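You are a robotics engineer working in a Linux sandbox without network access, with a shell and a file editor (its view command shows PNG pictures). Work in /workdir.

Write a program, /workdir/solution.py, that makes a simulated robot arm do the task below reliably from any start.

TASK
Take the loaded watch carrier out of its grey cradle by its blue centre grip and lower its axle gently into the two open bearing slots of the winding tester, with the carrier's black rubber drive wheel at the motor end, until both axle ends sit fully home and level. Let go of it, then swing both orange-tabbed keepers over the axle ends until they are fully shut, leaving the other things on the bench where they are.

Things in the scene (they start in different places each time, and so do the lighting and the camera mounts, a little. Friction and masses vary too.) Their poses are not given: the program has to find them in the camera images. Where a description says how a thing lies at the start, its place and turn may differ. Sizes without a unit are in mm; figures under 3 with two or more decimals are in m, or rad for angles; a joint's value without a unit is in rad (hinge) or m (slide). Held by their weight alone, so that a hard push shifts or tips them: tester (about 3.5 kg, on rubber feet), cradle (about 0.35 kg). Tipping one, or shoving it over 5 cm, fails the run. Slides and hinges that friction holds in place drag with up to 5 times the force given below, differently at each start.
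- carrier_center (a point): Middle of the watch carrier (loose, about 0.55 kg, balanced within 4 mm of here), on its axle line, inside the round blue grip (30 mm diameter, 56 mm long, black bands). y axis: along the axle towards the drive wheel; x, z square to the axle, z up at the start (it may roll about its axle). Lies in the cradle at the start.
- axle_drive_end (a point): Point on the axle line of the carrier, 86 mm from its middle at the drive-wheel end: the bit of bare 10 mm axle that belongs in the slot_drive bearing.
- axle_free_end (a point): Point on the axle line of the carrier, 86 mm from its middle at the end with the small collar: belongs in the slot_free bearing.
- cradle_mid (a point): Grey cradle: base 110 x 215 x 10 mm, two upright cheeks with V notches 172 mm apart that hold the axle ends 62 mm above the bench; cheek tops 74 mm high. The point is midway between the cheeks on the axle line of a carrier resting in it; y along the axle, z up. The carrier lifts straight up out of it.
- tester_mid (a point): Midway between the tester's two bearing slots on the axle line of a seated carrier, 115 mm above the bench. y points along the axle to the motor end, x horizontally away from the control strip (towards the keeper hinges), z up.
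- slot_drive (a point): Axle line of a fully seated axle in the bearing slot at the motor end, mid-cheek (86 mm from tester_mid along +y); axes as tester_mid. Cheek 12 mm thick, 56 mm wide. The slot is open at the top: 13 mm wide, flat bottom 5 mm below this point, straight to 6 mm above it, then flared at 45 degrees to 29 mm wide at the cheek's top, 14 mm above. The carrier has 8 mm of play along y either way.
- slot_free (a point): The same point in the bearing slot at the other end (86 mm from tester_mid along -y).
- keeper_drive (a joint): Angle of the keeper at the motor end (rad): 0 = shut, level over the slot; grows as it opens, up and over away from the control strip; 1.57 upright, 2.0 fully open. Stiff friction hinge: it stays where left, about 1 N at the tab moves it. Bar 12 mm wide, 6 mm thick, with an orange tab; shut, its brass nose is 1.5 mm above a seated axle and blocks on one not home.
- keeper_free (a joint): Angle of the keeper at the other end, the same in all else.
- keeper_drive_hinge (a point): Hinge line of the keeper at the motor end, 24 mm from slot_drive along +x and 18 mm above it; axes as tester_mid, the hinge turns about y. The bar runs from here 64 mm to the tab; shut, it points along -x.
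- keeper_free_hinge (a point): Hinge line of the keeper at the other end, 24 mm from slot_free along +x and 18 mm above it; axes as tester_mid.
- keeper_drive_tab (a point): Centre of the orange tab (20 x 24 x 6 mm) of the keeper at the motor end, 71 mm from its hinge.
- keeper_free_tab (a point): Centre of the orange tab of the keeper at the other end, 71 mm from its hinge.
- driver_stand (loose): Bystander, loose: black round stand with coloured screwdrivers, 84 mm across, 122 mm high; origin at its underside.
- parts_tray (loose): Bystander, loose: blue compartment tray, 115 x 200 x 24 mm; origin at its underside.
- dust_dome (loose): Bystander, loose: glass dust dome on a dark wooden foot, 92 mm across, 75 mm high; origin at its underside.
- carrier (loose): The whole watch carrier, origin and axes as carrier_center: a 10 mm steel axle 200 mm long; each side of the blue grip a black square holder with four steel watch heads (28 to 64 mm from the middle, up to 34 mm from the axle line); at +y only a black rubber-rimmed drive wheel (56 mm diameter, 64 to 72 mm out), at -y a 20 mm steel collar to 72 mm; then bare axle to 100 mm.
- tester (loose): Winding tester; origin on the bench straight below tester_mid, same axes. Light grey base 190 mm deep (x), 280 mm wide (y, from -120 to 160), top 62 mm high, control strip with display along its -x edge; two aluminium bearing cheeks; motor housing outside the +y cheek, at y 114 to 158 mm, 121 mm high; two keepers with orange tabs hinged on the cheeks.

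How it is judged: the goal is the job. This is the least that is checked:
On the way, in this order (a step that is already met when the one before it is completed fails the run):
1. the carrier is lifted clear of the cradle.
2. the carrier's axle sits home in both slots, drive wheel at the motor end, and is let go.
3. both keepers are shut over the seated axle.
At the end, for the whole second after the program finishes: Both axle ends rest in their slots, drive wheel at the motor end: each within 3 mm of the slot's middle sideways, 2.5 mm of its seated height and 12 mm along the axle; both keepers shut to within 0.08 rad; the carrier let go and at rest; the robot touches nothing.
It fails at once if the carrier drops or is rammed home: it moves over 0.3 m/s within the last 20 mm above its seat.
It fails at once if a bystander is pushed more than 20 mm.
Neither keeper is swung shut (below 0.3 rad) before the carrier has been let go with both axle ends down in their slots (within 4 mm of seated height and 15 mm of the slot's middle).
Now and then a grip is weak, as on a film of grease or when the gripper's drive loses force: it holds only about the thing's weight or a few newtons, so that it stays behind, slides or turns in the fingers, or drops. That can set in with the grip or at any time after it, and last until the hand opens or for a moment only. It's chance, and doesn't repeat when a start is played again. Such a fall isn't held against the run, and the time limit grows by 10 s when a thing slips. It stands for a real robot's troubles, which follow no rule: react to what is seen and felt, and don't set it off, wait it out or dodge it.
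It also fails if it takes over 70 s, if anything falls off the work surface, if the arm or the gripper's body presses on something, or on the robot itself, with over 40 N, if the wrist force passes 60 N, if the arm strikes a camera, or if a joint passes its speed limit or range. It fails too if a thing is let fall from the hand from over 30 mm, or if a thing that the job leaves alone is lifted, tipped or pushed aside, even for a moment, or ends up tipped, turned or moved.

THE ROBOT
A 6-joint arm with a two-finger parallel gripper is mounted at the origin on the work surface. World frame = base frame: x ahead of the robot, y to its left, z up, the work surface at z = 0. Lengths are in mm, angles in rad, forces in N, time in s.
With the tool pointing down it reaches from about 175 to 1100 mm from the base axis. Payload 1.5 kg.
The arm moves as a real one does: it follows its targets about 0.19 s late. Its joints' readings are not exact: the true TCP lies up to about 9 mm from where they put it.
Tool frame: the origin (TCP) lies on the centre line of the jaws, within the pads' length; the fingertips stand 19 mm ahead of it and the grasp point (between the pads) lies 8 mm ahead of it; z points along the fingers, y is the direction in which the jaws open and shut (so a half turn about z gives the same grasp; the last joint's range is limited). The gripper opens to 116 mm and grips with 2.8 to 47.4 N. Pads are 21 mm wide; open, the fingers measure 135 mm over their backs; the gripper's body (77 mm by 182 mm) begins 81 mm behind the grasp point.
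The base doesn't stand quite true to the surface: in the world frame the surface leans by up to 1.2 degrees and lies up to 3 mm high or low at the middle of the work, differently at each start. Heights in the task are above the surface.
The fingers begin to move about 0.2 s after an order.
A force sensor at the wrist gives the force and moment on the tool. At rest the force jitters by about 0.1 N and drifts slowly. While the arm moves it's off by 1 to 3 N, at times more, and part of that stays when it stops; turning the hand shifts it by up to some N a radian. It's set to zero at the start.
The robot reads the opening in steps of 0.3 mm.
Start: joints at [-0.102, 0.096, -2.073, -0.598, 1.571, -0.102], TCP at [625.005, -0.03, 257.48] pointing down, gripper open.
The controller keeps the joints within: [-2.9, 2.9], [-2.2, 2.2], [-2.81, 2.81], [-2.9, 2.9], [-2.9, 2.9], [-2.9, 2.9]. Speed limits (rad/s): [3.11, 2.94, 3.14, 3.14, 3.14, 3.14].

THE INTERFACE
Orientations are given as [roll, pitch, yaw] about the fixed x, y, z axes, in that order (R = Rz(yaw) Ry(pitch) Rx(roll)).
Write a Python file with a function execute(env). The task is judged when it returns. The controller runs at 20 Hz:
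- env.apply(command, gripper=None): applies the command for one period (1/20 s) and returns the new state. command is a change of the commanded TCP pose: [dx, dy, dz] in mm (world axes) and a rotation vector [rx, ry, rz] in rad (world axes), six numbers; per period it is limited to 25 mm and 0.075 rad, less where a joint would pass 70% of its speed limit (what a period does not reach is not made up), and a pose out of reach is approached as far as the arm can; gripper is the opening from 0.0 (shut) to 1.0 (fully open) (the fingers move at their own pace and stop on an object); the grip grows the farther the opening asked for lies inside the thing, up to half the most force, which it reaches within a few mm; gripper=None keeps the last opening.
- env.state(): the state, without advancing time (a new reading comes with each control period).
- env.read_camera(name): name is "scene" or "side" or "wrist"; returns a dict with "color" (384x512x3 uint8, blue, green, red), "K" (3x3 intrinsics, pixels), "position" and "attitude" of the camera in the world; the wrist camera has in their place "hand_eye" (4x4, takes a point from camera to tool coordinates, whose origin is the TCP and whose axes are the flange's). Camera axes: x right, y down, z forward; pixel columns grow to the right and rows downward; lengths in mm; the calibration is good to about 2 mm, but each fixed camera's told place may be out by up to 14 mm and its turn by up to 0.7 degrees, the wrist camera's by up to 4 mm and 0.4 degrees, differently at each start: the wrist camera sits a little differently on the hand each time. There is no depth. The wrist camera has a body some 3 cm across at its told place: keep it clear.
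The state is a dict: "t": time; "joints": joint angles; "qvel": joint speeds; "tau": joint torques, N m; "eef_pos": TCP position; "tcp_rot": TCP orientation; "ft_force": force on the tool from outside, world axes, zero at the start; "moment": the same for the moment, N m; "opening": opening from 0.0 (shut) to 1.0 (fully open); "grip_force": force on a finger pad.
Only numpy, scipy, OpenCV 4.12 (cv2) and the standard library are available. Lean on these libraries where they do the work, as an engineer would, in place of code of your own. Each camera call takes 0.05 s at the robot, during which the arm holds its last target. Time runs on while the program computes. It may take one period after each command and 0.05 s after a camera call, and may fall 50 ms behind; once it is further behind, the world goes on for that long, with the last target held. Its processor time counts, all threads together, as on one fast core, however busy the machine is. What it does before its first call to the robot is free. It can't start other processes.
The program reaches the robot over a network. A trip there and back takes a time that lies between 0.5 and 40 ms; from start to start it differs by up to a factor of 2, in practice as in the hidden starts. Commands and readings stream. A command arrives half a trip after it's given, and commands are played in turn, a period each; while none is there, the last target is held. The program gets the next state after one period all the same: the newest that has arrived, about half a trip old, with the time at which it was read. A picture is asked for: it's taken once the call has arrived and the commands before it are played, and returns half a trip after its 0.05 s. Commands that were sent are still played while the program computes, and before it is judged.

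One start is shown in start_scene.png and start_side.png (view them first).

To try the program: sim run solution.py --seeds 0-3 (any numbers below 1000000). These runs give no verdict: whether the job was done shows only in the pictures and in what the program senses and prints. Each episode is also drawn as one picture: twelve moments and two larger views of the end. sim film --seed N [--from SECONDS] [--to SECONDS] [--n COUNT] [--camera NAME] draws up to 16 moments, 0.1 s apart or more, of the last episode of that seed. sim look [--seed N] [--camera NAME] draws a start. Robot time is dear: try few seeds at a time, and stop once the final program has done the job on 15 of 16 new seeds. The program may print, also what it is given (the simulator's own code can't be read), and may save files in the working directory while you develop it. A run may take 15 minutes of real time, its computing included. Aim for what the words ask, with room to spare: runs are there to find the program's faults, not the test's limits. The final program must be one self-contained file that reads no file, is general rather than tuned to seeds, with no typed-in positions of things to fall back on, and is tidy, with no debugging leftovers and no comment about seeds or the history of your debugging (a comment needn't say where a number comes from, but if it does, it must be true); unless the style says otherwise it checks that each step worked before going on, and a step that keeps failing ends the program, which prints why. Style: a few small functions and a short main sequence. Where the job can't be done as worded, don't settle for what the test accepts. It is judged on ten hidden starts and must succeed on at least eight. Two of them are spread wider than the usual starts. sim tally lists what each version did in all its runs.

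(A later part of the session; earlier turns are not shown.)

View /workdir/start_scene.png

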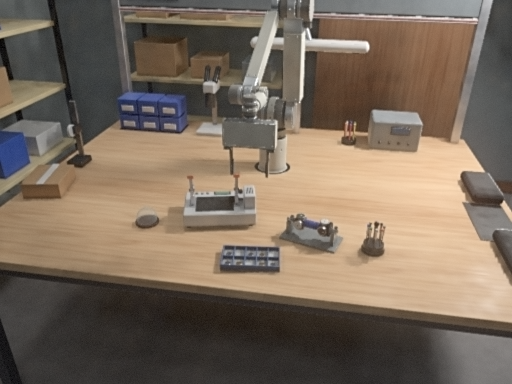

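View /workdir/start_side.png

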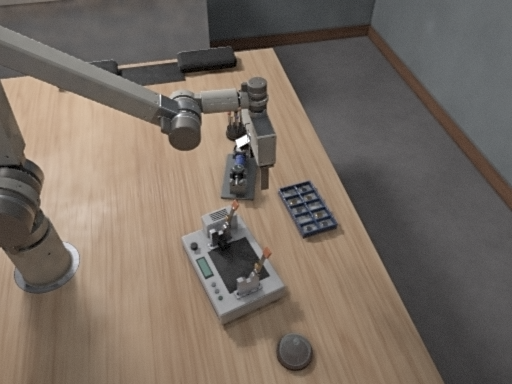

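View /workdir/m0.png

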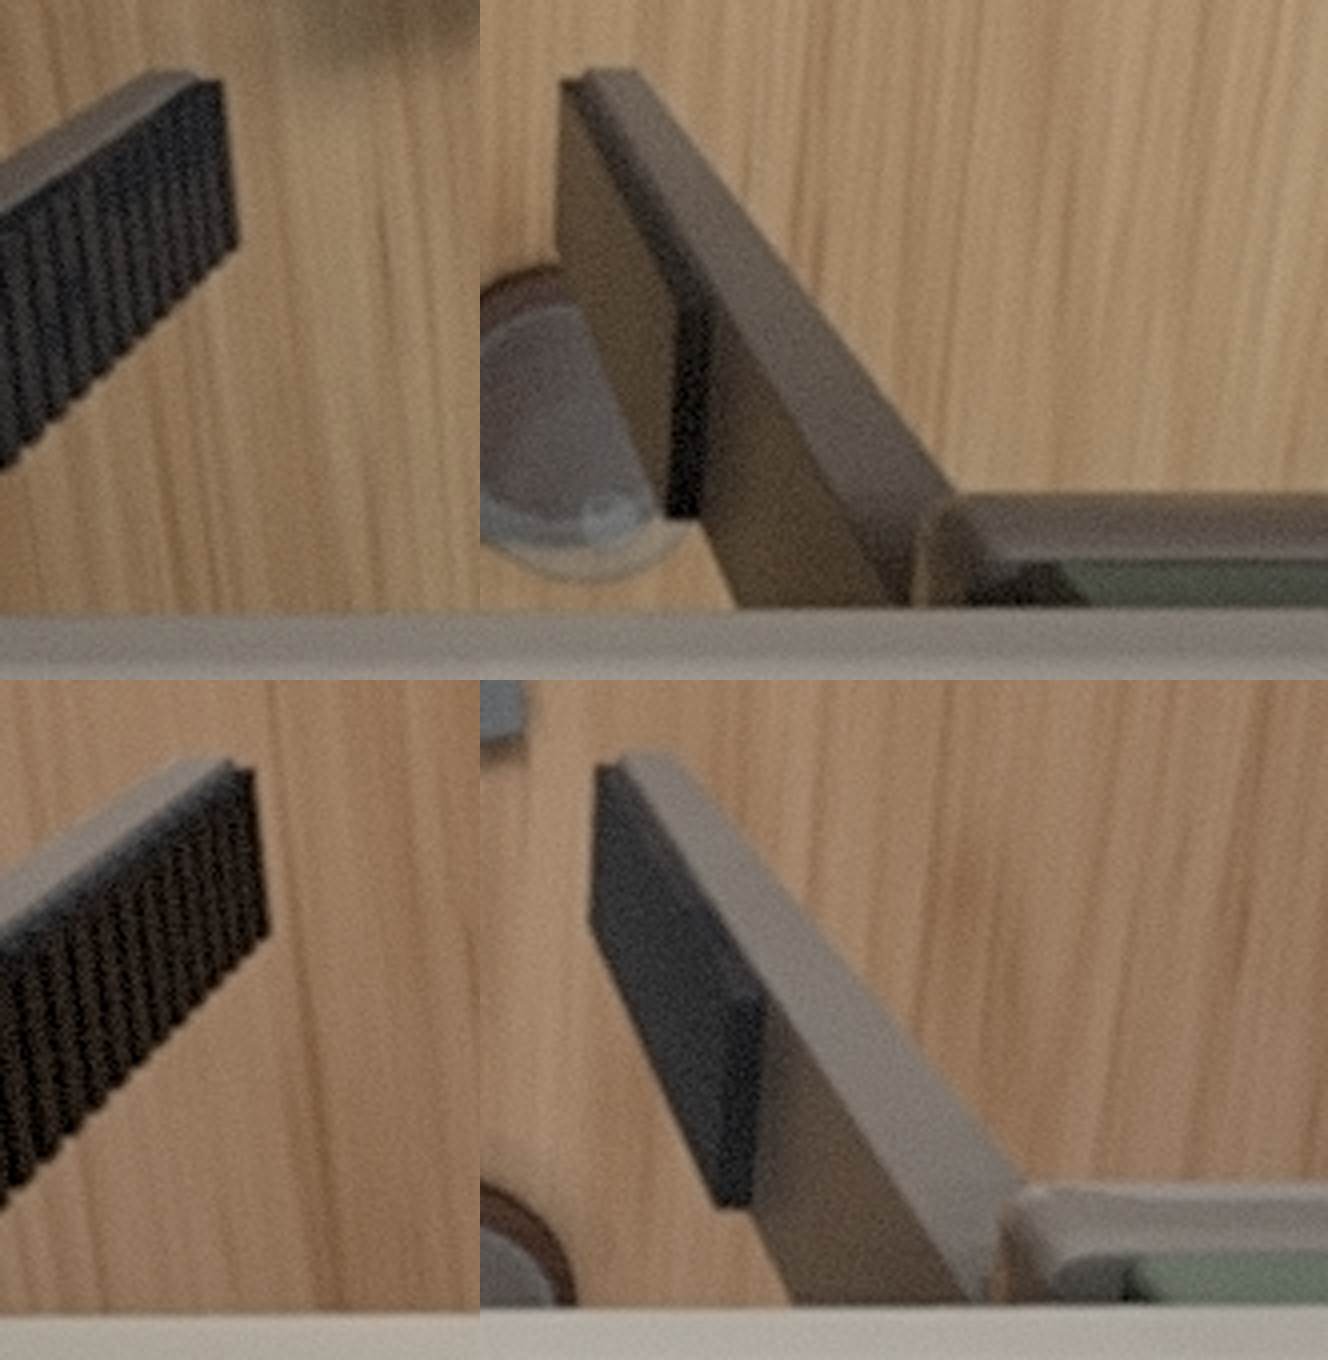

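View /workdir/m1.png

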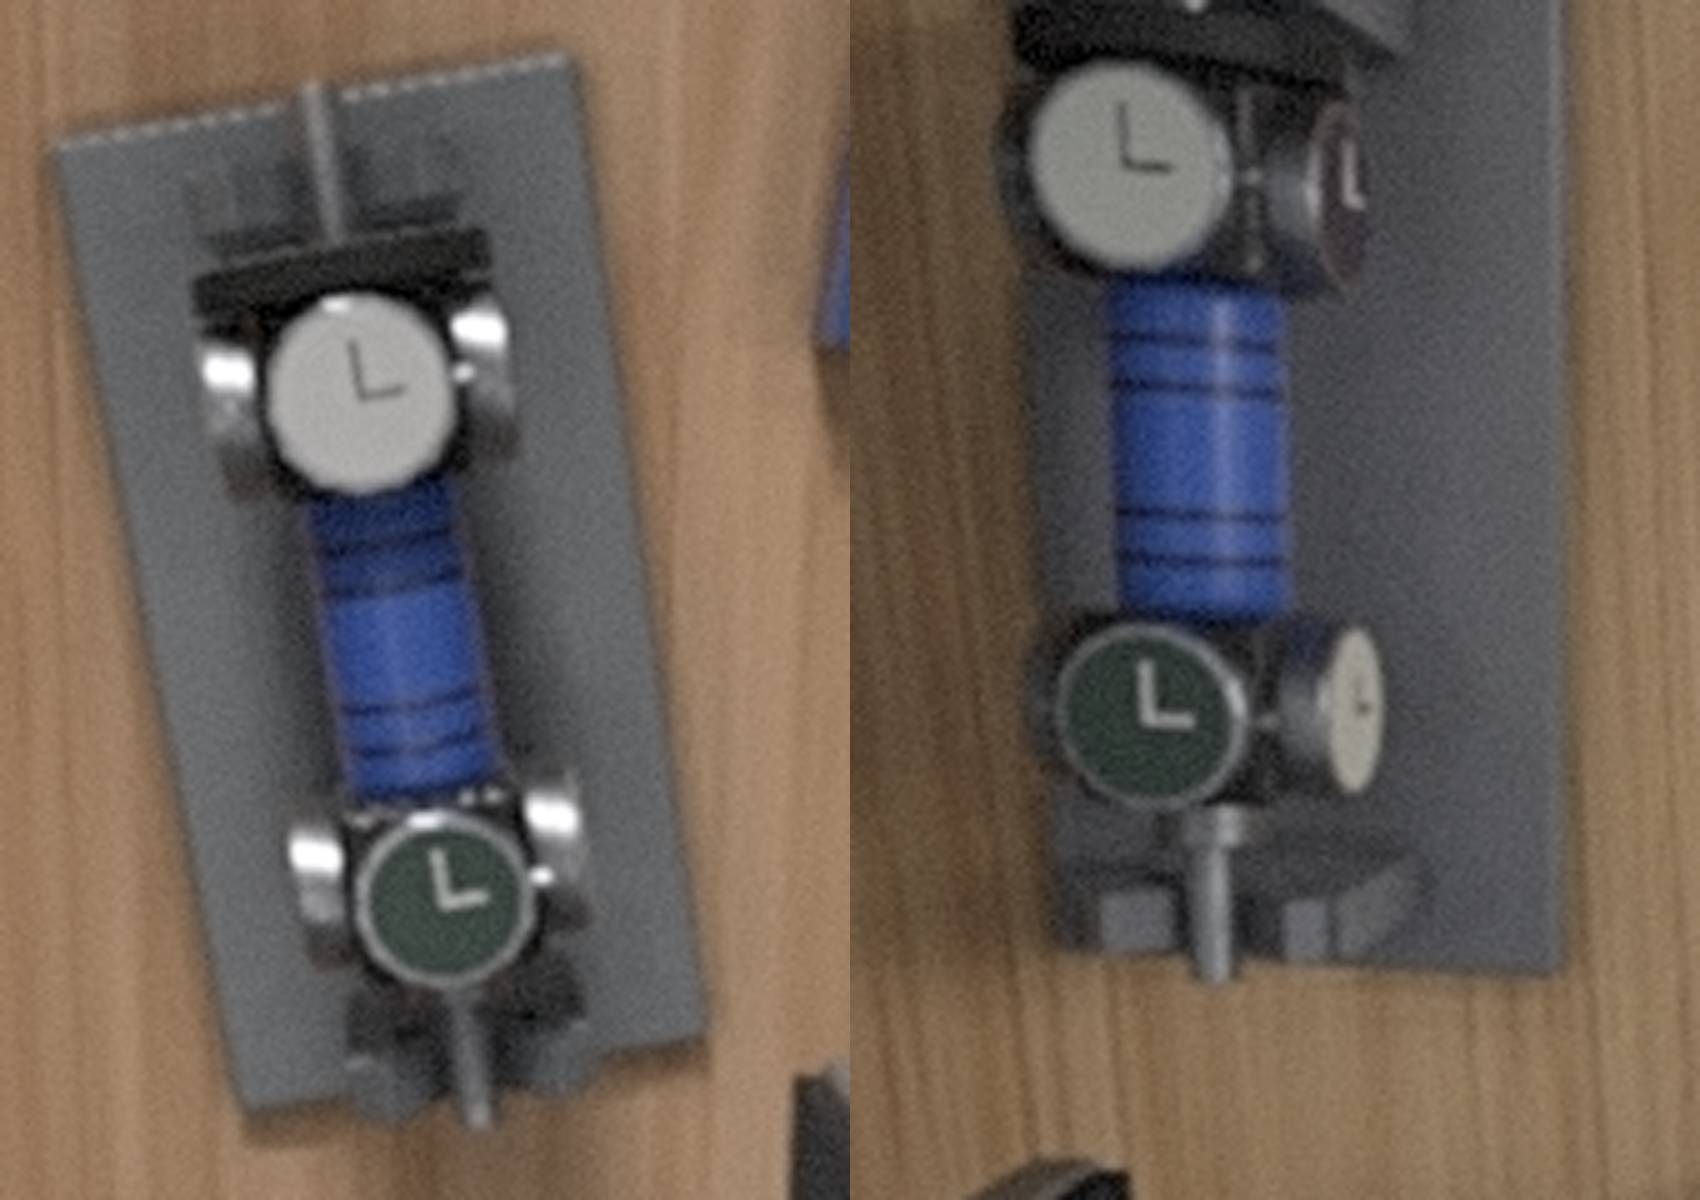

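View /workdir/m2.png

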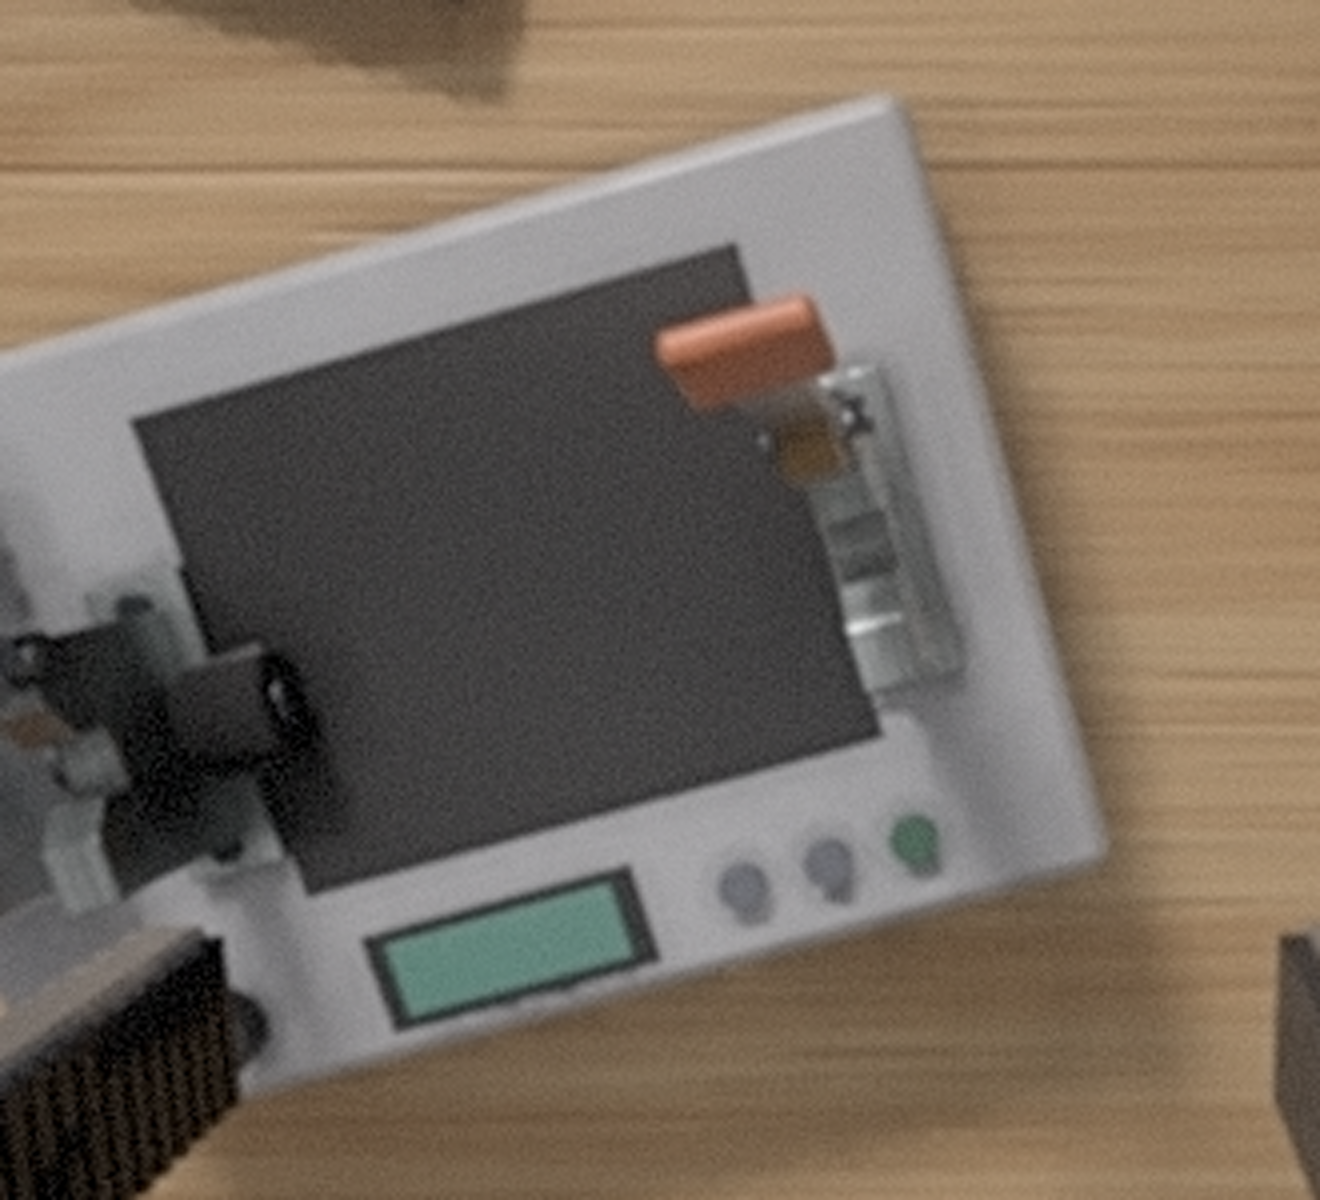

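```bash
cd /workdir; cat > u.py <<'E'
import cv2,numpy as np,pickle
from scipy.spatial.transform import Rotation as Rot
np.set_printoptions(precision=3,suppress=True,linewidth=160)
def T(R,p):
    M=np.eye(4);M[:3,:3]=R;M[:3,3]=p;return M
def camT(c,s): return T(Rot.from_euler('xyz',s['tcp_rot']).as_matrix(),s['eef_pos'])@c['hand_eye']
def proj(K,C,P):
    q=(np.asarray(P,float)-C[:3,3])@C[:3,:3]; q=q@K.T; return q[...,:2]/q[...,2:]
def back(K,C,uv,z):
    d=C[:3,:3]@np.linalg.solve(K,[uv[0],uv[1],1]); return C[:3,3]+d*(z-C[2,3])/d[2]
E
python3 -c "
from u import *
A=pickle.load(open('d/probe_0.pkl','rb'));B=pickle.load(open('d/probe_1.pkl','rb'))
c=A[8][1]
print(proj(c['K'],c['hand_eye'],[[x,y,z] for y in(-58,58) for z in (19,-3,-25,-30) for x in (10.5,-10.5)]))
n,c,s=A[7];C=camT(c,s)
f=lambda u,v:back(c['K'],C,((u+.5)/4-.5,(v+.5)/4-.5),62)
m=[f(133,420),f(736,243),f(882,735),f(308,896)]
o=np.mean(m,0);ey=(m[0]-m[1]+m[3]-m[2]);ey/=np.linalg.norm(ey);ex=np.cross(ey,[0,0,1])
print(o,ey)
for p in m+[f(*q) for q in [(362,941),(628,866),(659,960),(396,1032),(383,950),(612,880),(634,950),(407,1015),(897,88),(1112,855),(250,1090),(0,355)]]: print((p-o)@ex,(p-o)@ey)
out=[]
for k in (3,6,7,8):
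  n,c,s=A[k];C=camT(c,s)
  X,Y=np.meshgrid(np.arange(120,-120,-1/3),np.arange(180,-140,-1/3),indexing='ij')
  uv=proj(c['K'],C,o+X[...,None]*ex+Y[...,None]*ey).astype('f4')
  I=cv2.remap(c['color'],uv[...,0],uv[...,1],cv2.INTER_CUBIC)
  for x in(-95,0,95): cv2.line(I,(0,(120-x)*3),(960,(120-x)*3),(0,0,255))
  for y in(-120,0,160): cv2.line(I,((180-y)*3,0),((180-y)*3,720),(0,0,255))
  out.append(I)
cv2.imwrite('m0.png',np.vstack([np.hstack(out[:2]),np.hstack(out[2:])]))
"
```

View /workdir/m0.png

```text
[[ 62.915 225.407]
 [ 67.57  269.625]
 [ 39.092 242.459]
 [ 45.002 291.735]
 [  8.217 264.559]
 [ 15.97  320.18 ]
 [ -0.119 270.526]
 [  8.173 327.819]
 [325.022 225.283]
 [323.105 269.494]
 [334.989 242.315]
 [332.55  291.583]
 [347.906 264.387]
 [344.702 319.998]
 [351.394 270.346]
 [347.965 327.629]]
[540.125 -80.906  62.   ] [-0.271  0.963  0.   ]
59.22434534175821 72.03447562187876
58.73782812036379 -73.65043494670694
-58.73782812036368 -72.94807717605818
-59.22434534175811 74.56403650088623
-73.77087398338509 65.89435525852109
-73.29471320628289 -3.6682960150596347
-98.44384886319013 -3.331337164540874
-98.64662864029873 66.17533288890341
-77.3888572049385 61.71296977308357
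-75.62458067943092 1.2532151789414163
-94.27609350439312 1.8119588311929498
-95.12829085402929 61.94281811523541
80.30907294172599 -117.85051852983725
-102.76702748852036 -118.54500628193941
-103.3344325232942 107.18416219825886
81.00807763149368 95.7090019101398
```

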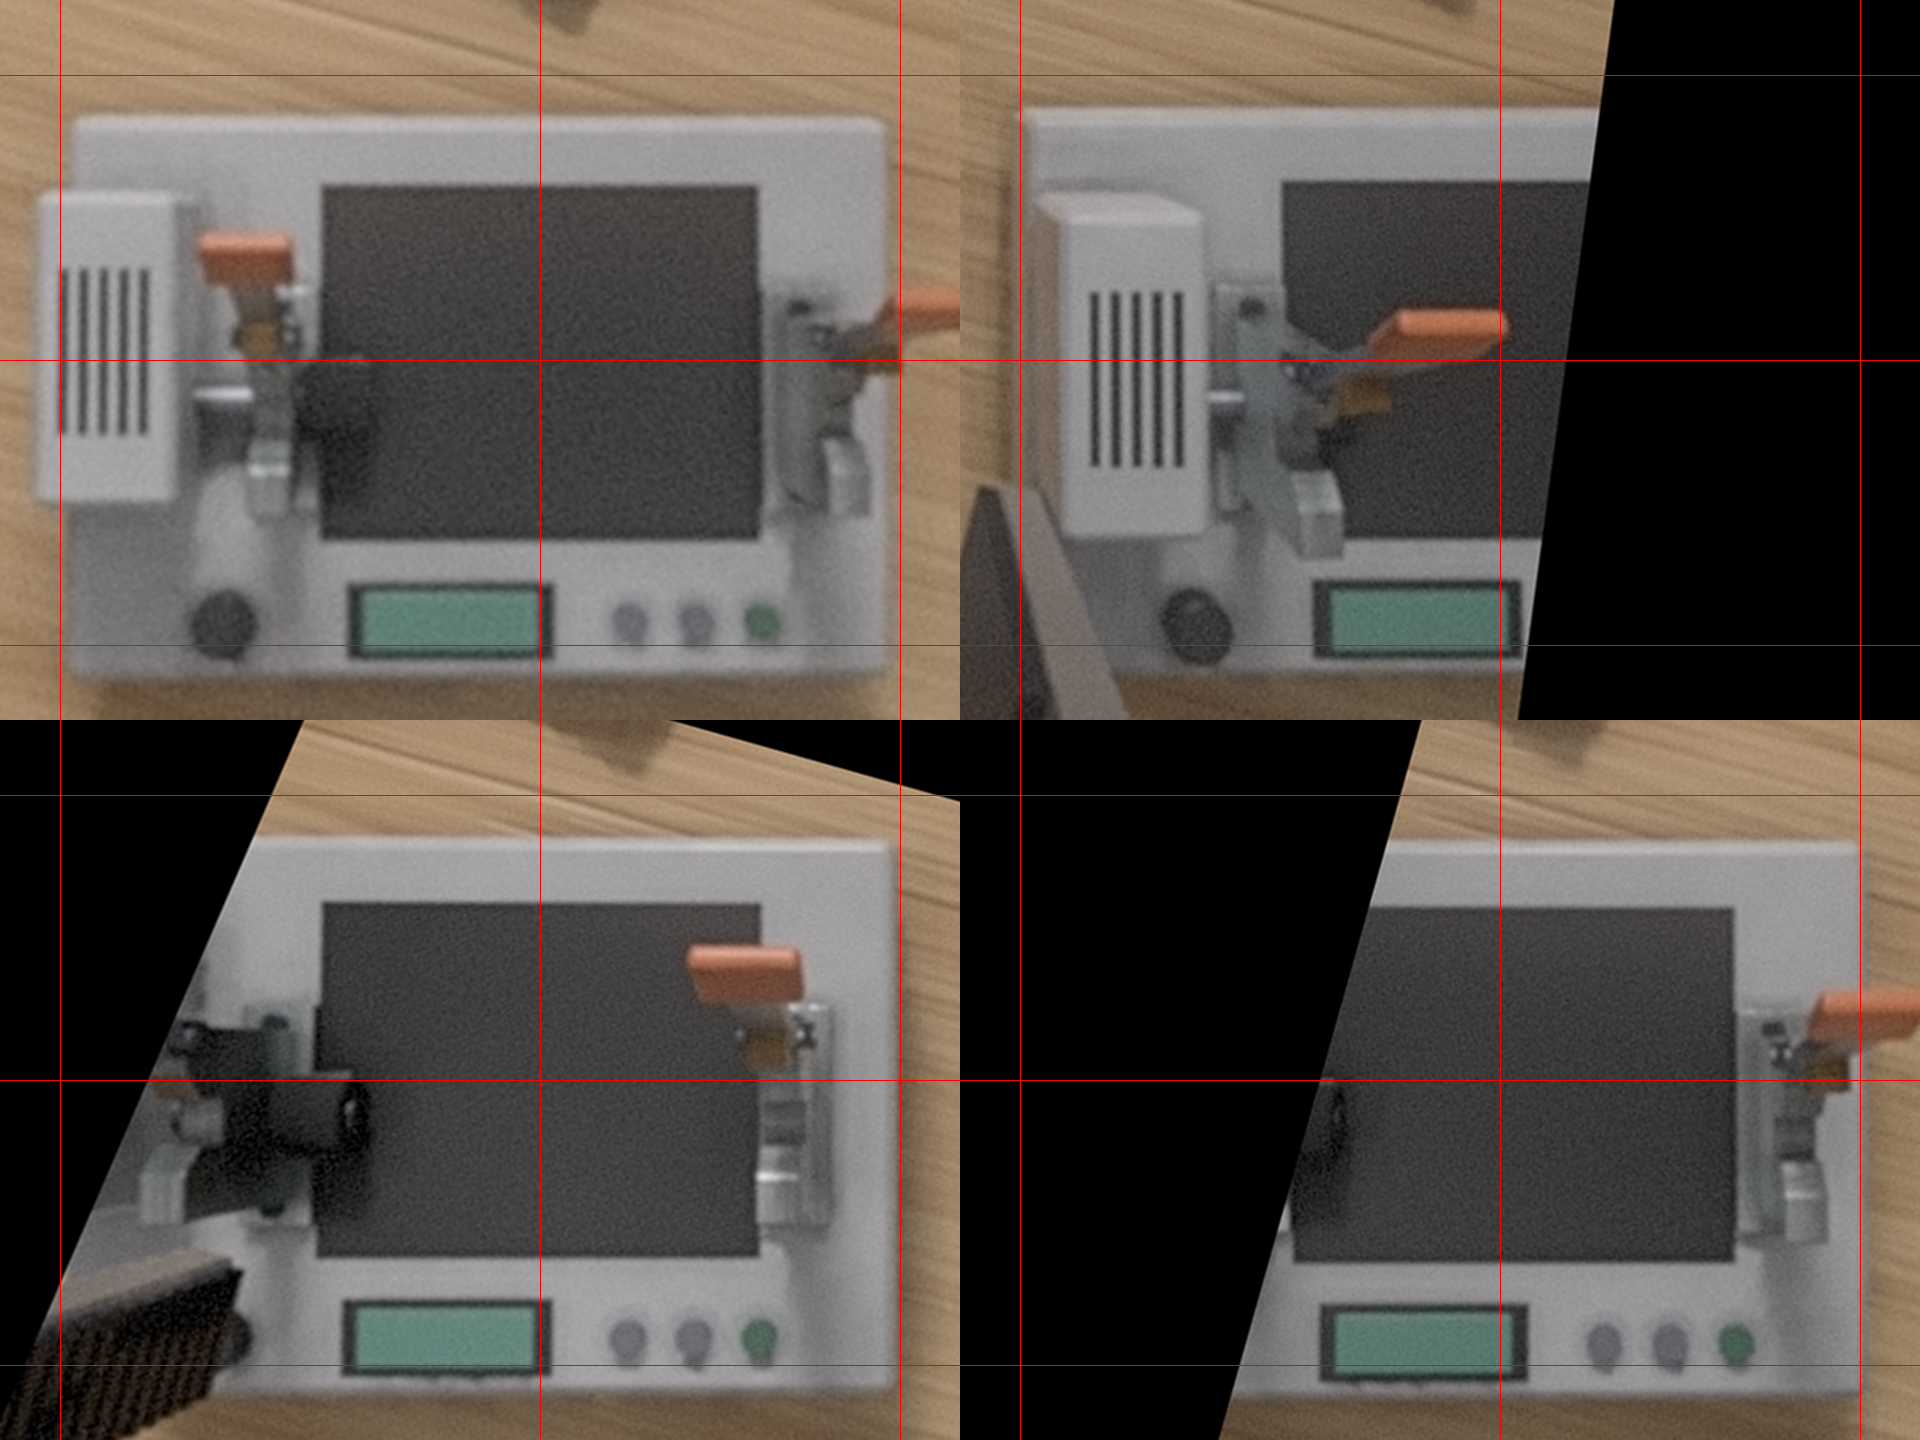

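```bash
cd /workdir; mkdir -p w; for s in $(seq 20 49); do f=$(sim look --seed $s --camera wrist | sed 's/picture: //'); mv $f w/$s.png; done; python3 -c "
import cv2,numpy as np
I=[cv2.resize(cv2.imread(f'w/{i}.png'),None,fx=.66,fy=.66,interpolation=cv2.INTER_AREA) for i in range(20,50)]
cv2.imwrite('m.png',np.vstack([np.hstack(I[i:i+6]) for i in range(0,30,6)]))"
```

View /workdir/m.png

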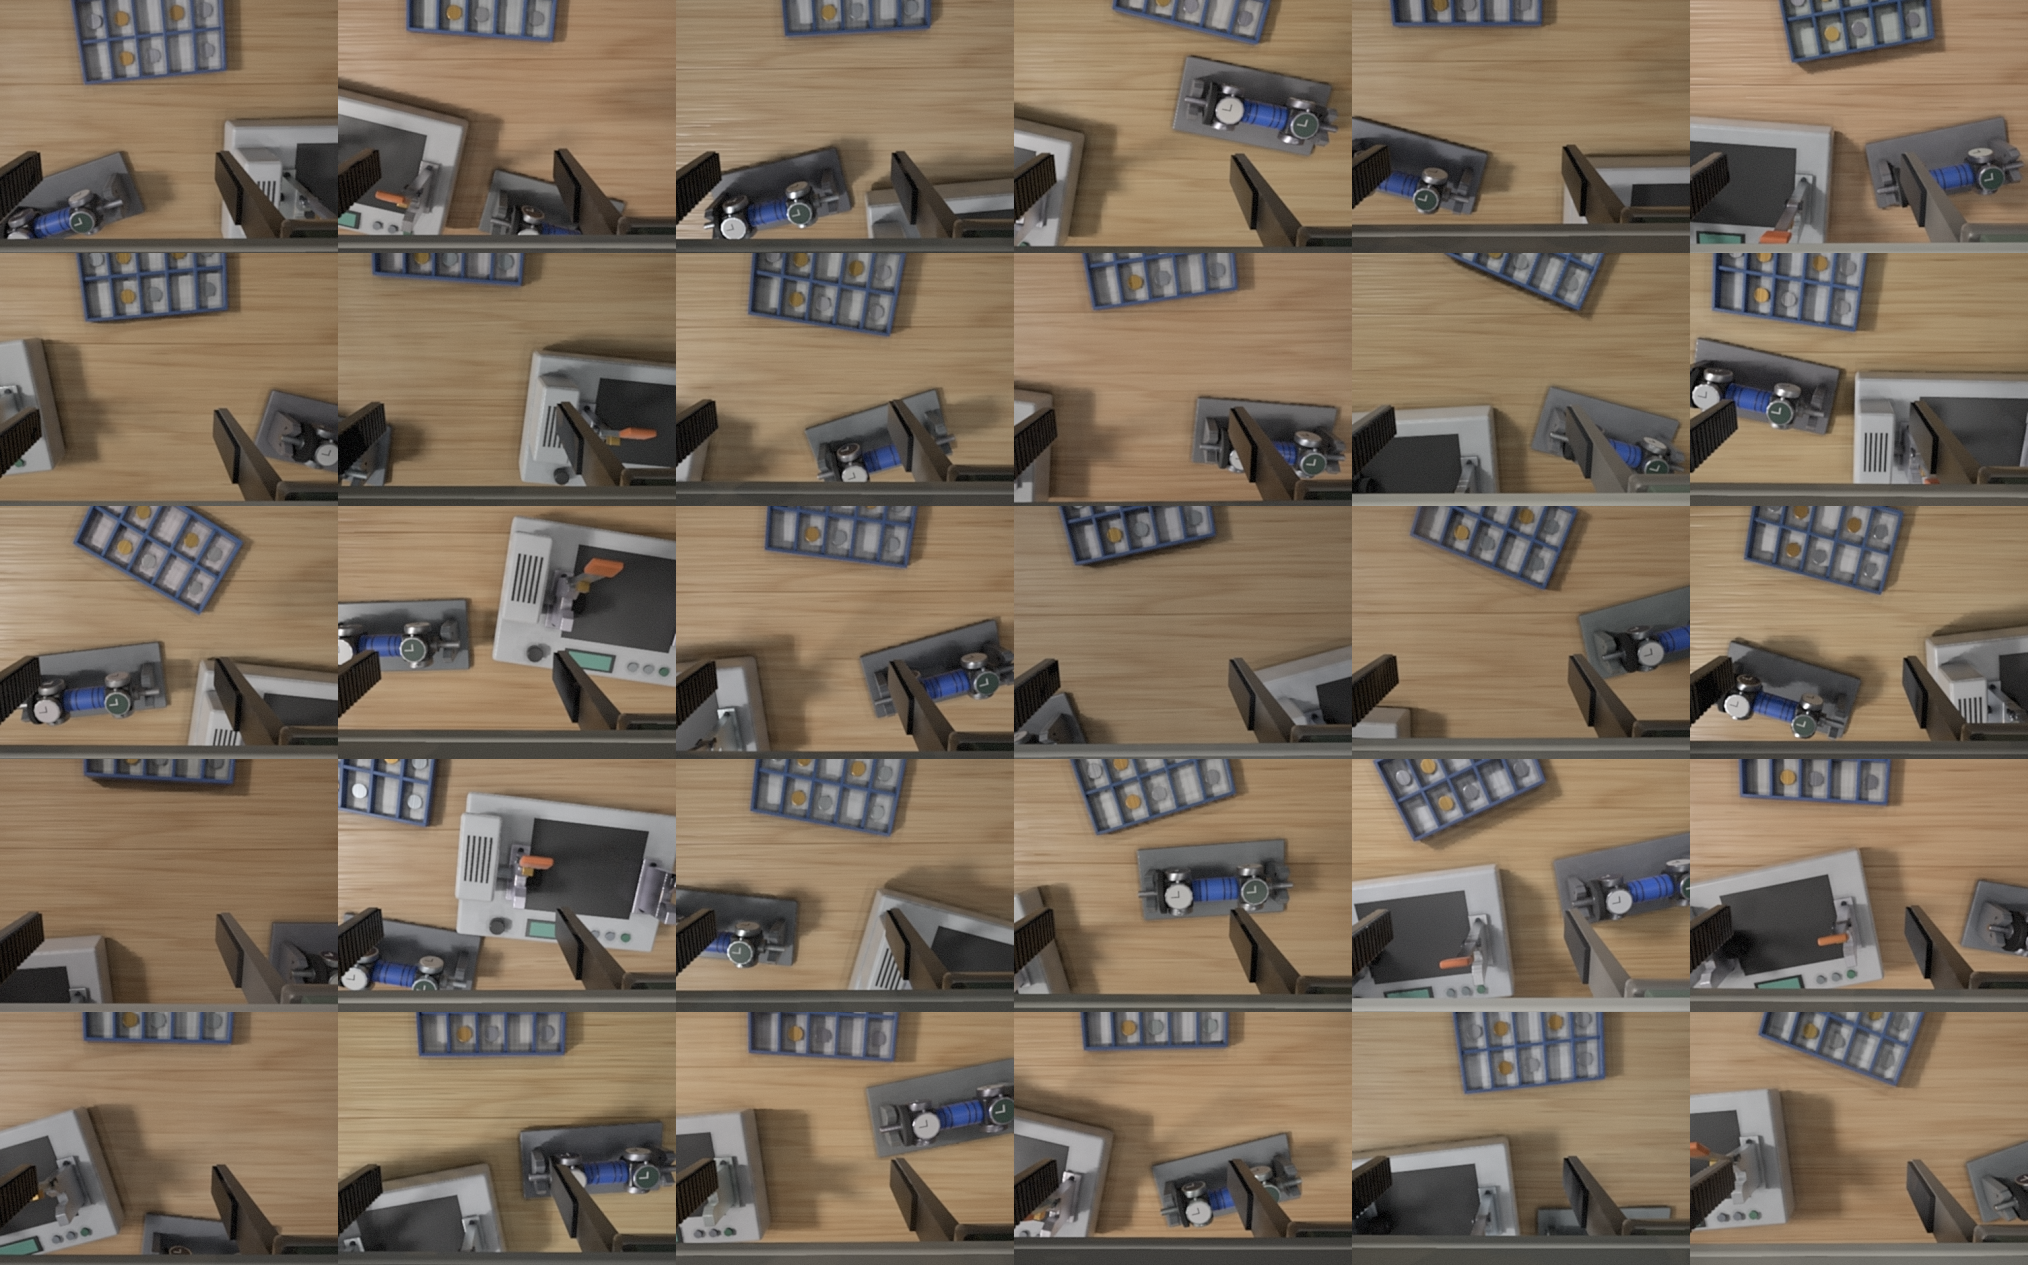

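```bash
cd /workdir; cat > core.py <<'E'
from collections import namedtuple
import cv2
import numpy as np
from scipy.ndimage import map_coordinates
from scipy.optimize import least_squares
from scipy.spatial.transform import Rotation

View = namedtuple("View", "image K pose")

def unit(v):
    return v / np.linalg.norm(v, axis=-1, keepdims=True)

def frame(p):
    m = np.eye(4)
    m[:3, :3] = Rotation.from_euler("ZYX", np.pad(p[3:], (0, 6 - len(p)))).as_matrix()
    m[:3, 3] = p[:3]
    return m

def place(m, points):
    return np.asarray(points, float) @ m[:3, :3].T + m[:3, 3]

def project(view, points):
    q = (points - view.pose[:3, 3]) @ view.pose[:3, :3] @ view.K.T
    return q[..., :2] / q[..., 2:]

def sample(plane, uv):
    return map_coordinates(plane, [uv[..., 1], uv[..., 0]], order=1, cval=np.nan)

def brightness(image):
    return np.log(cv2.GaussianBlur(image.astype(np.float32).mean(2), (0, 0), 0.7) + 20)

def outline(*corners, step=4.0):
    """pairs"""
    out = []
    for a, b in zip(corners, corners[1:]):
        a, d = np.array(a, float), np.subtract(b, a)
        p = a + np.linspace(.1, .9, int(np.linalg.norm(d) / step) + 2)[:, None] * d
        out.append(np.stack([p, p + unit(d)], 1))
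    return np.concatenate(out)

def find_edges(plane, pairs, reach, least):
    t = unit(pairs[:, 1] - pairs[:, 0])
    normal = np.c_[-t[:, 1], t[:, 0]]
    s = np.arange(-reach - 1, reach + 1.1, 0.5)
    prof = sample(plane, pairs[:, :1] + s[:, None] * normal[:, None])
    rise = np.nan_to_num(prof[:, 2:] - prof[:, :-2])
    k = rise.argmax(1); i=np.arange(len(k))
    kk = k.clip(1, rise.shape[1]-2)
    a,b,c = rise[i,kk-1],rise[i,kk],rise[i,kk+1]
    off = s[kk+1] + .25*(a-c)/np.minimum(a-2*b+c,-1e-6)
    return pairs[:, 0] + off[:, None] * normal, normal, (b > least) & (k==kk)

def fit(model, planes, guess, spread, reaches, least):
    x = guess = np.array(guess, float)
    for reach in reaches:
        hits = [find_edges(pl, pr, reach, least) for pl, pr in zip(planes, model(x))]
        at, normal, ok = map(np.concatenate, zip(*hits))
        def misses(x):
            return ((np.concatenate(model(x))[:, 0] - at) * normal).sum(1)[ok]
        x = least_squares(lambda x: np.r_[misses(x), (x - guess) / spread], x, x_scale=spread,
                          loss="cauchy", f_scale=max(reach / 4,.5), max_nfev=8).x
    return x, (abs(misses(x)) < 1).sum() / len(ok), (at,ok,misses(x))
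E
cat > c1.py <<'E'
from u import *; from core import *
A=pickle.load(open('d/probe_0.pkl','rb'));c=A[8][1]
def pads(w,z): return np.concatenate([outline((-w,-58,z-24),(-w,-58,z),(w,-58,z),step=1.5),outline((w,58,z),(-w,58,z),(-w,58,z-30),step=1.5)])
P=pads(10.5,19)
X=[];O=[]
for s in range(20,50):
    I=cv2.imread(f'w/{s}.png');v=View(I,c['K'],c['hand_eye'])
    x,q,(at,ok,m)=fit(lambda x:[project(v,P-x)],[brightness(I)],[0,0,0],[4,4,4],(16,8,3,2),.04)
    print(s,x,round(q,2),m.std().round(2))
    if q>.85:X.append(x)
    J=cv2.resize(I,None,fx=3,fy=3)
    for p in project(v,P-x)[:,0]: cv2.circle(J,tuple(((p+.5)*3-.5).round().astype(int)),1,(0,0,255),-1)
    O.append(np.hstack([J[650:1000,:270],J[650:1000,900:1100]]))
print(np.mean(X,0),np.std(X,0),np.min(X,0),np.max(X,0),len(X))
cv2.imwrite('m.png',np.vstack([np.hstack(O[i:i+4]) for i in range(0,12,4)]))
E
python3 c1.py
```

View /workdir/m.png

```text
20 [-0.752 -0.194  4.305] 1.0 0.26
21 [-2.046 -0.378  3.498] 0.9 0.56
22 [ 0.529 -0.617  1.177] 0.86 0.39
23 [ 0.267 -0.423  5.573] 0.97 0.28
24 [-3.985  2.998  2.085] 0.97 0.54
25 [ 2.918  4.392 -0.564] 0.65 0.87
26 [1.943 1.048 3.355] 0.97 0.27
27 [ 3.037  1.701 -8.77 ] 0.64 0.83
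28 [-0.394  4.338 -4.891] 0.54 0.51
29 [ 5.058  2.841 -2.445] 0.6 0.66
30 [1.246 0.118 1.065] 0.64 0.54
31 [  4.247   4.827 -15.312] 0.64 0.67
32 [-1.403  0.705  4.441] 0.9 0.45
33 [-4.901  0.083  2.053] 0.97 0.37
34 [-0.138 -0.365  6.453] 0.51 0.29
35 [ 1.684 -0.8    0.237] 0.9 0.47
36 [-1.547 -1.442  0.694] 1.0 0.25
37 [ 2.89  -0.388 -6.236] 0.64 1.19
38 [ 0.9   -0.616  3.188] 0.99 0.28
39 [-2.269 -1.733  2.575] 0.83 0.55
40 [-5.88  -3.616 13.735] 0.54 0.49
41 [-2.692 -0.045  5.444] 0.97 0.35
42 [-0.366  1.488  2.425] 0.83 0.6
43 [-3.917  0.126  3.078] 0.88 0.62
44 [-0.391  2.444  5.04 ] 0.94 0.43
45 [1.001 0.244 0.59 ] 0.88 0.29
46 [-3.373  0.207  3.272] 0.93 0.51
47 [-2.314  0.266 -0.621] 0.69 0.38
48 [-9.33  -3.092 12.943] 0.54 0.85
49 [-2.418 -1.499  2.975] 0.9 0.57
[-1.241  0.108  3.   ] [2.052 1.152 1.624] [-4.901 -1.499  0.237] [1.943 2.998 5.573] 17
```

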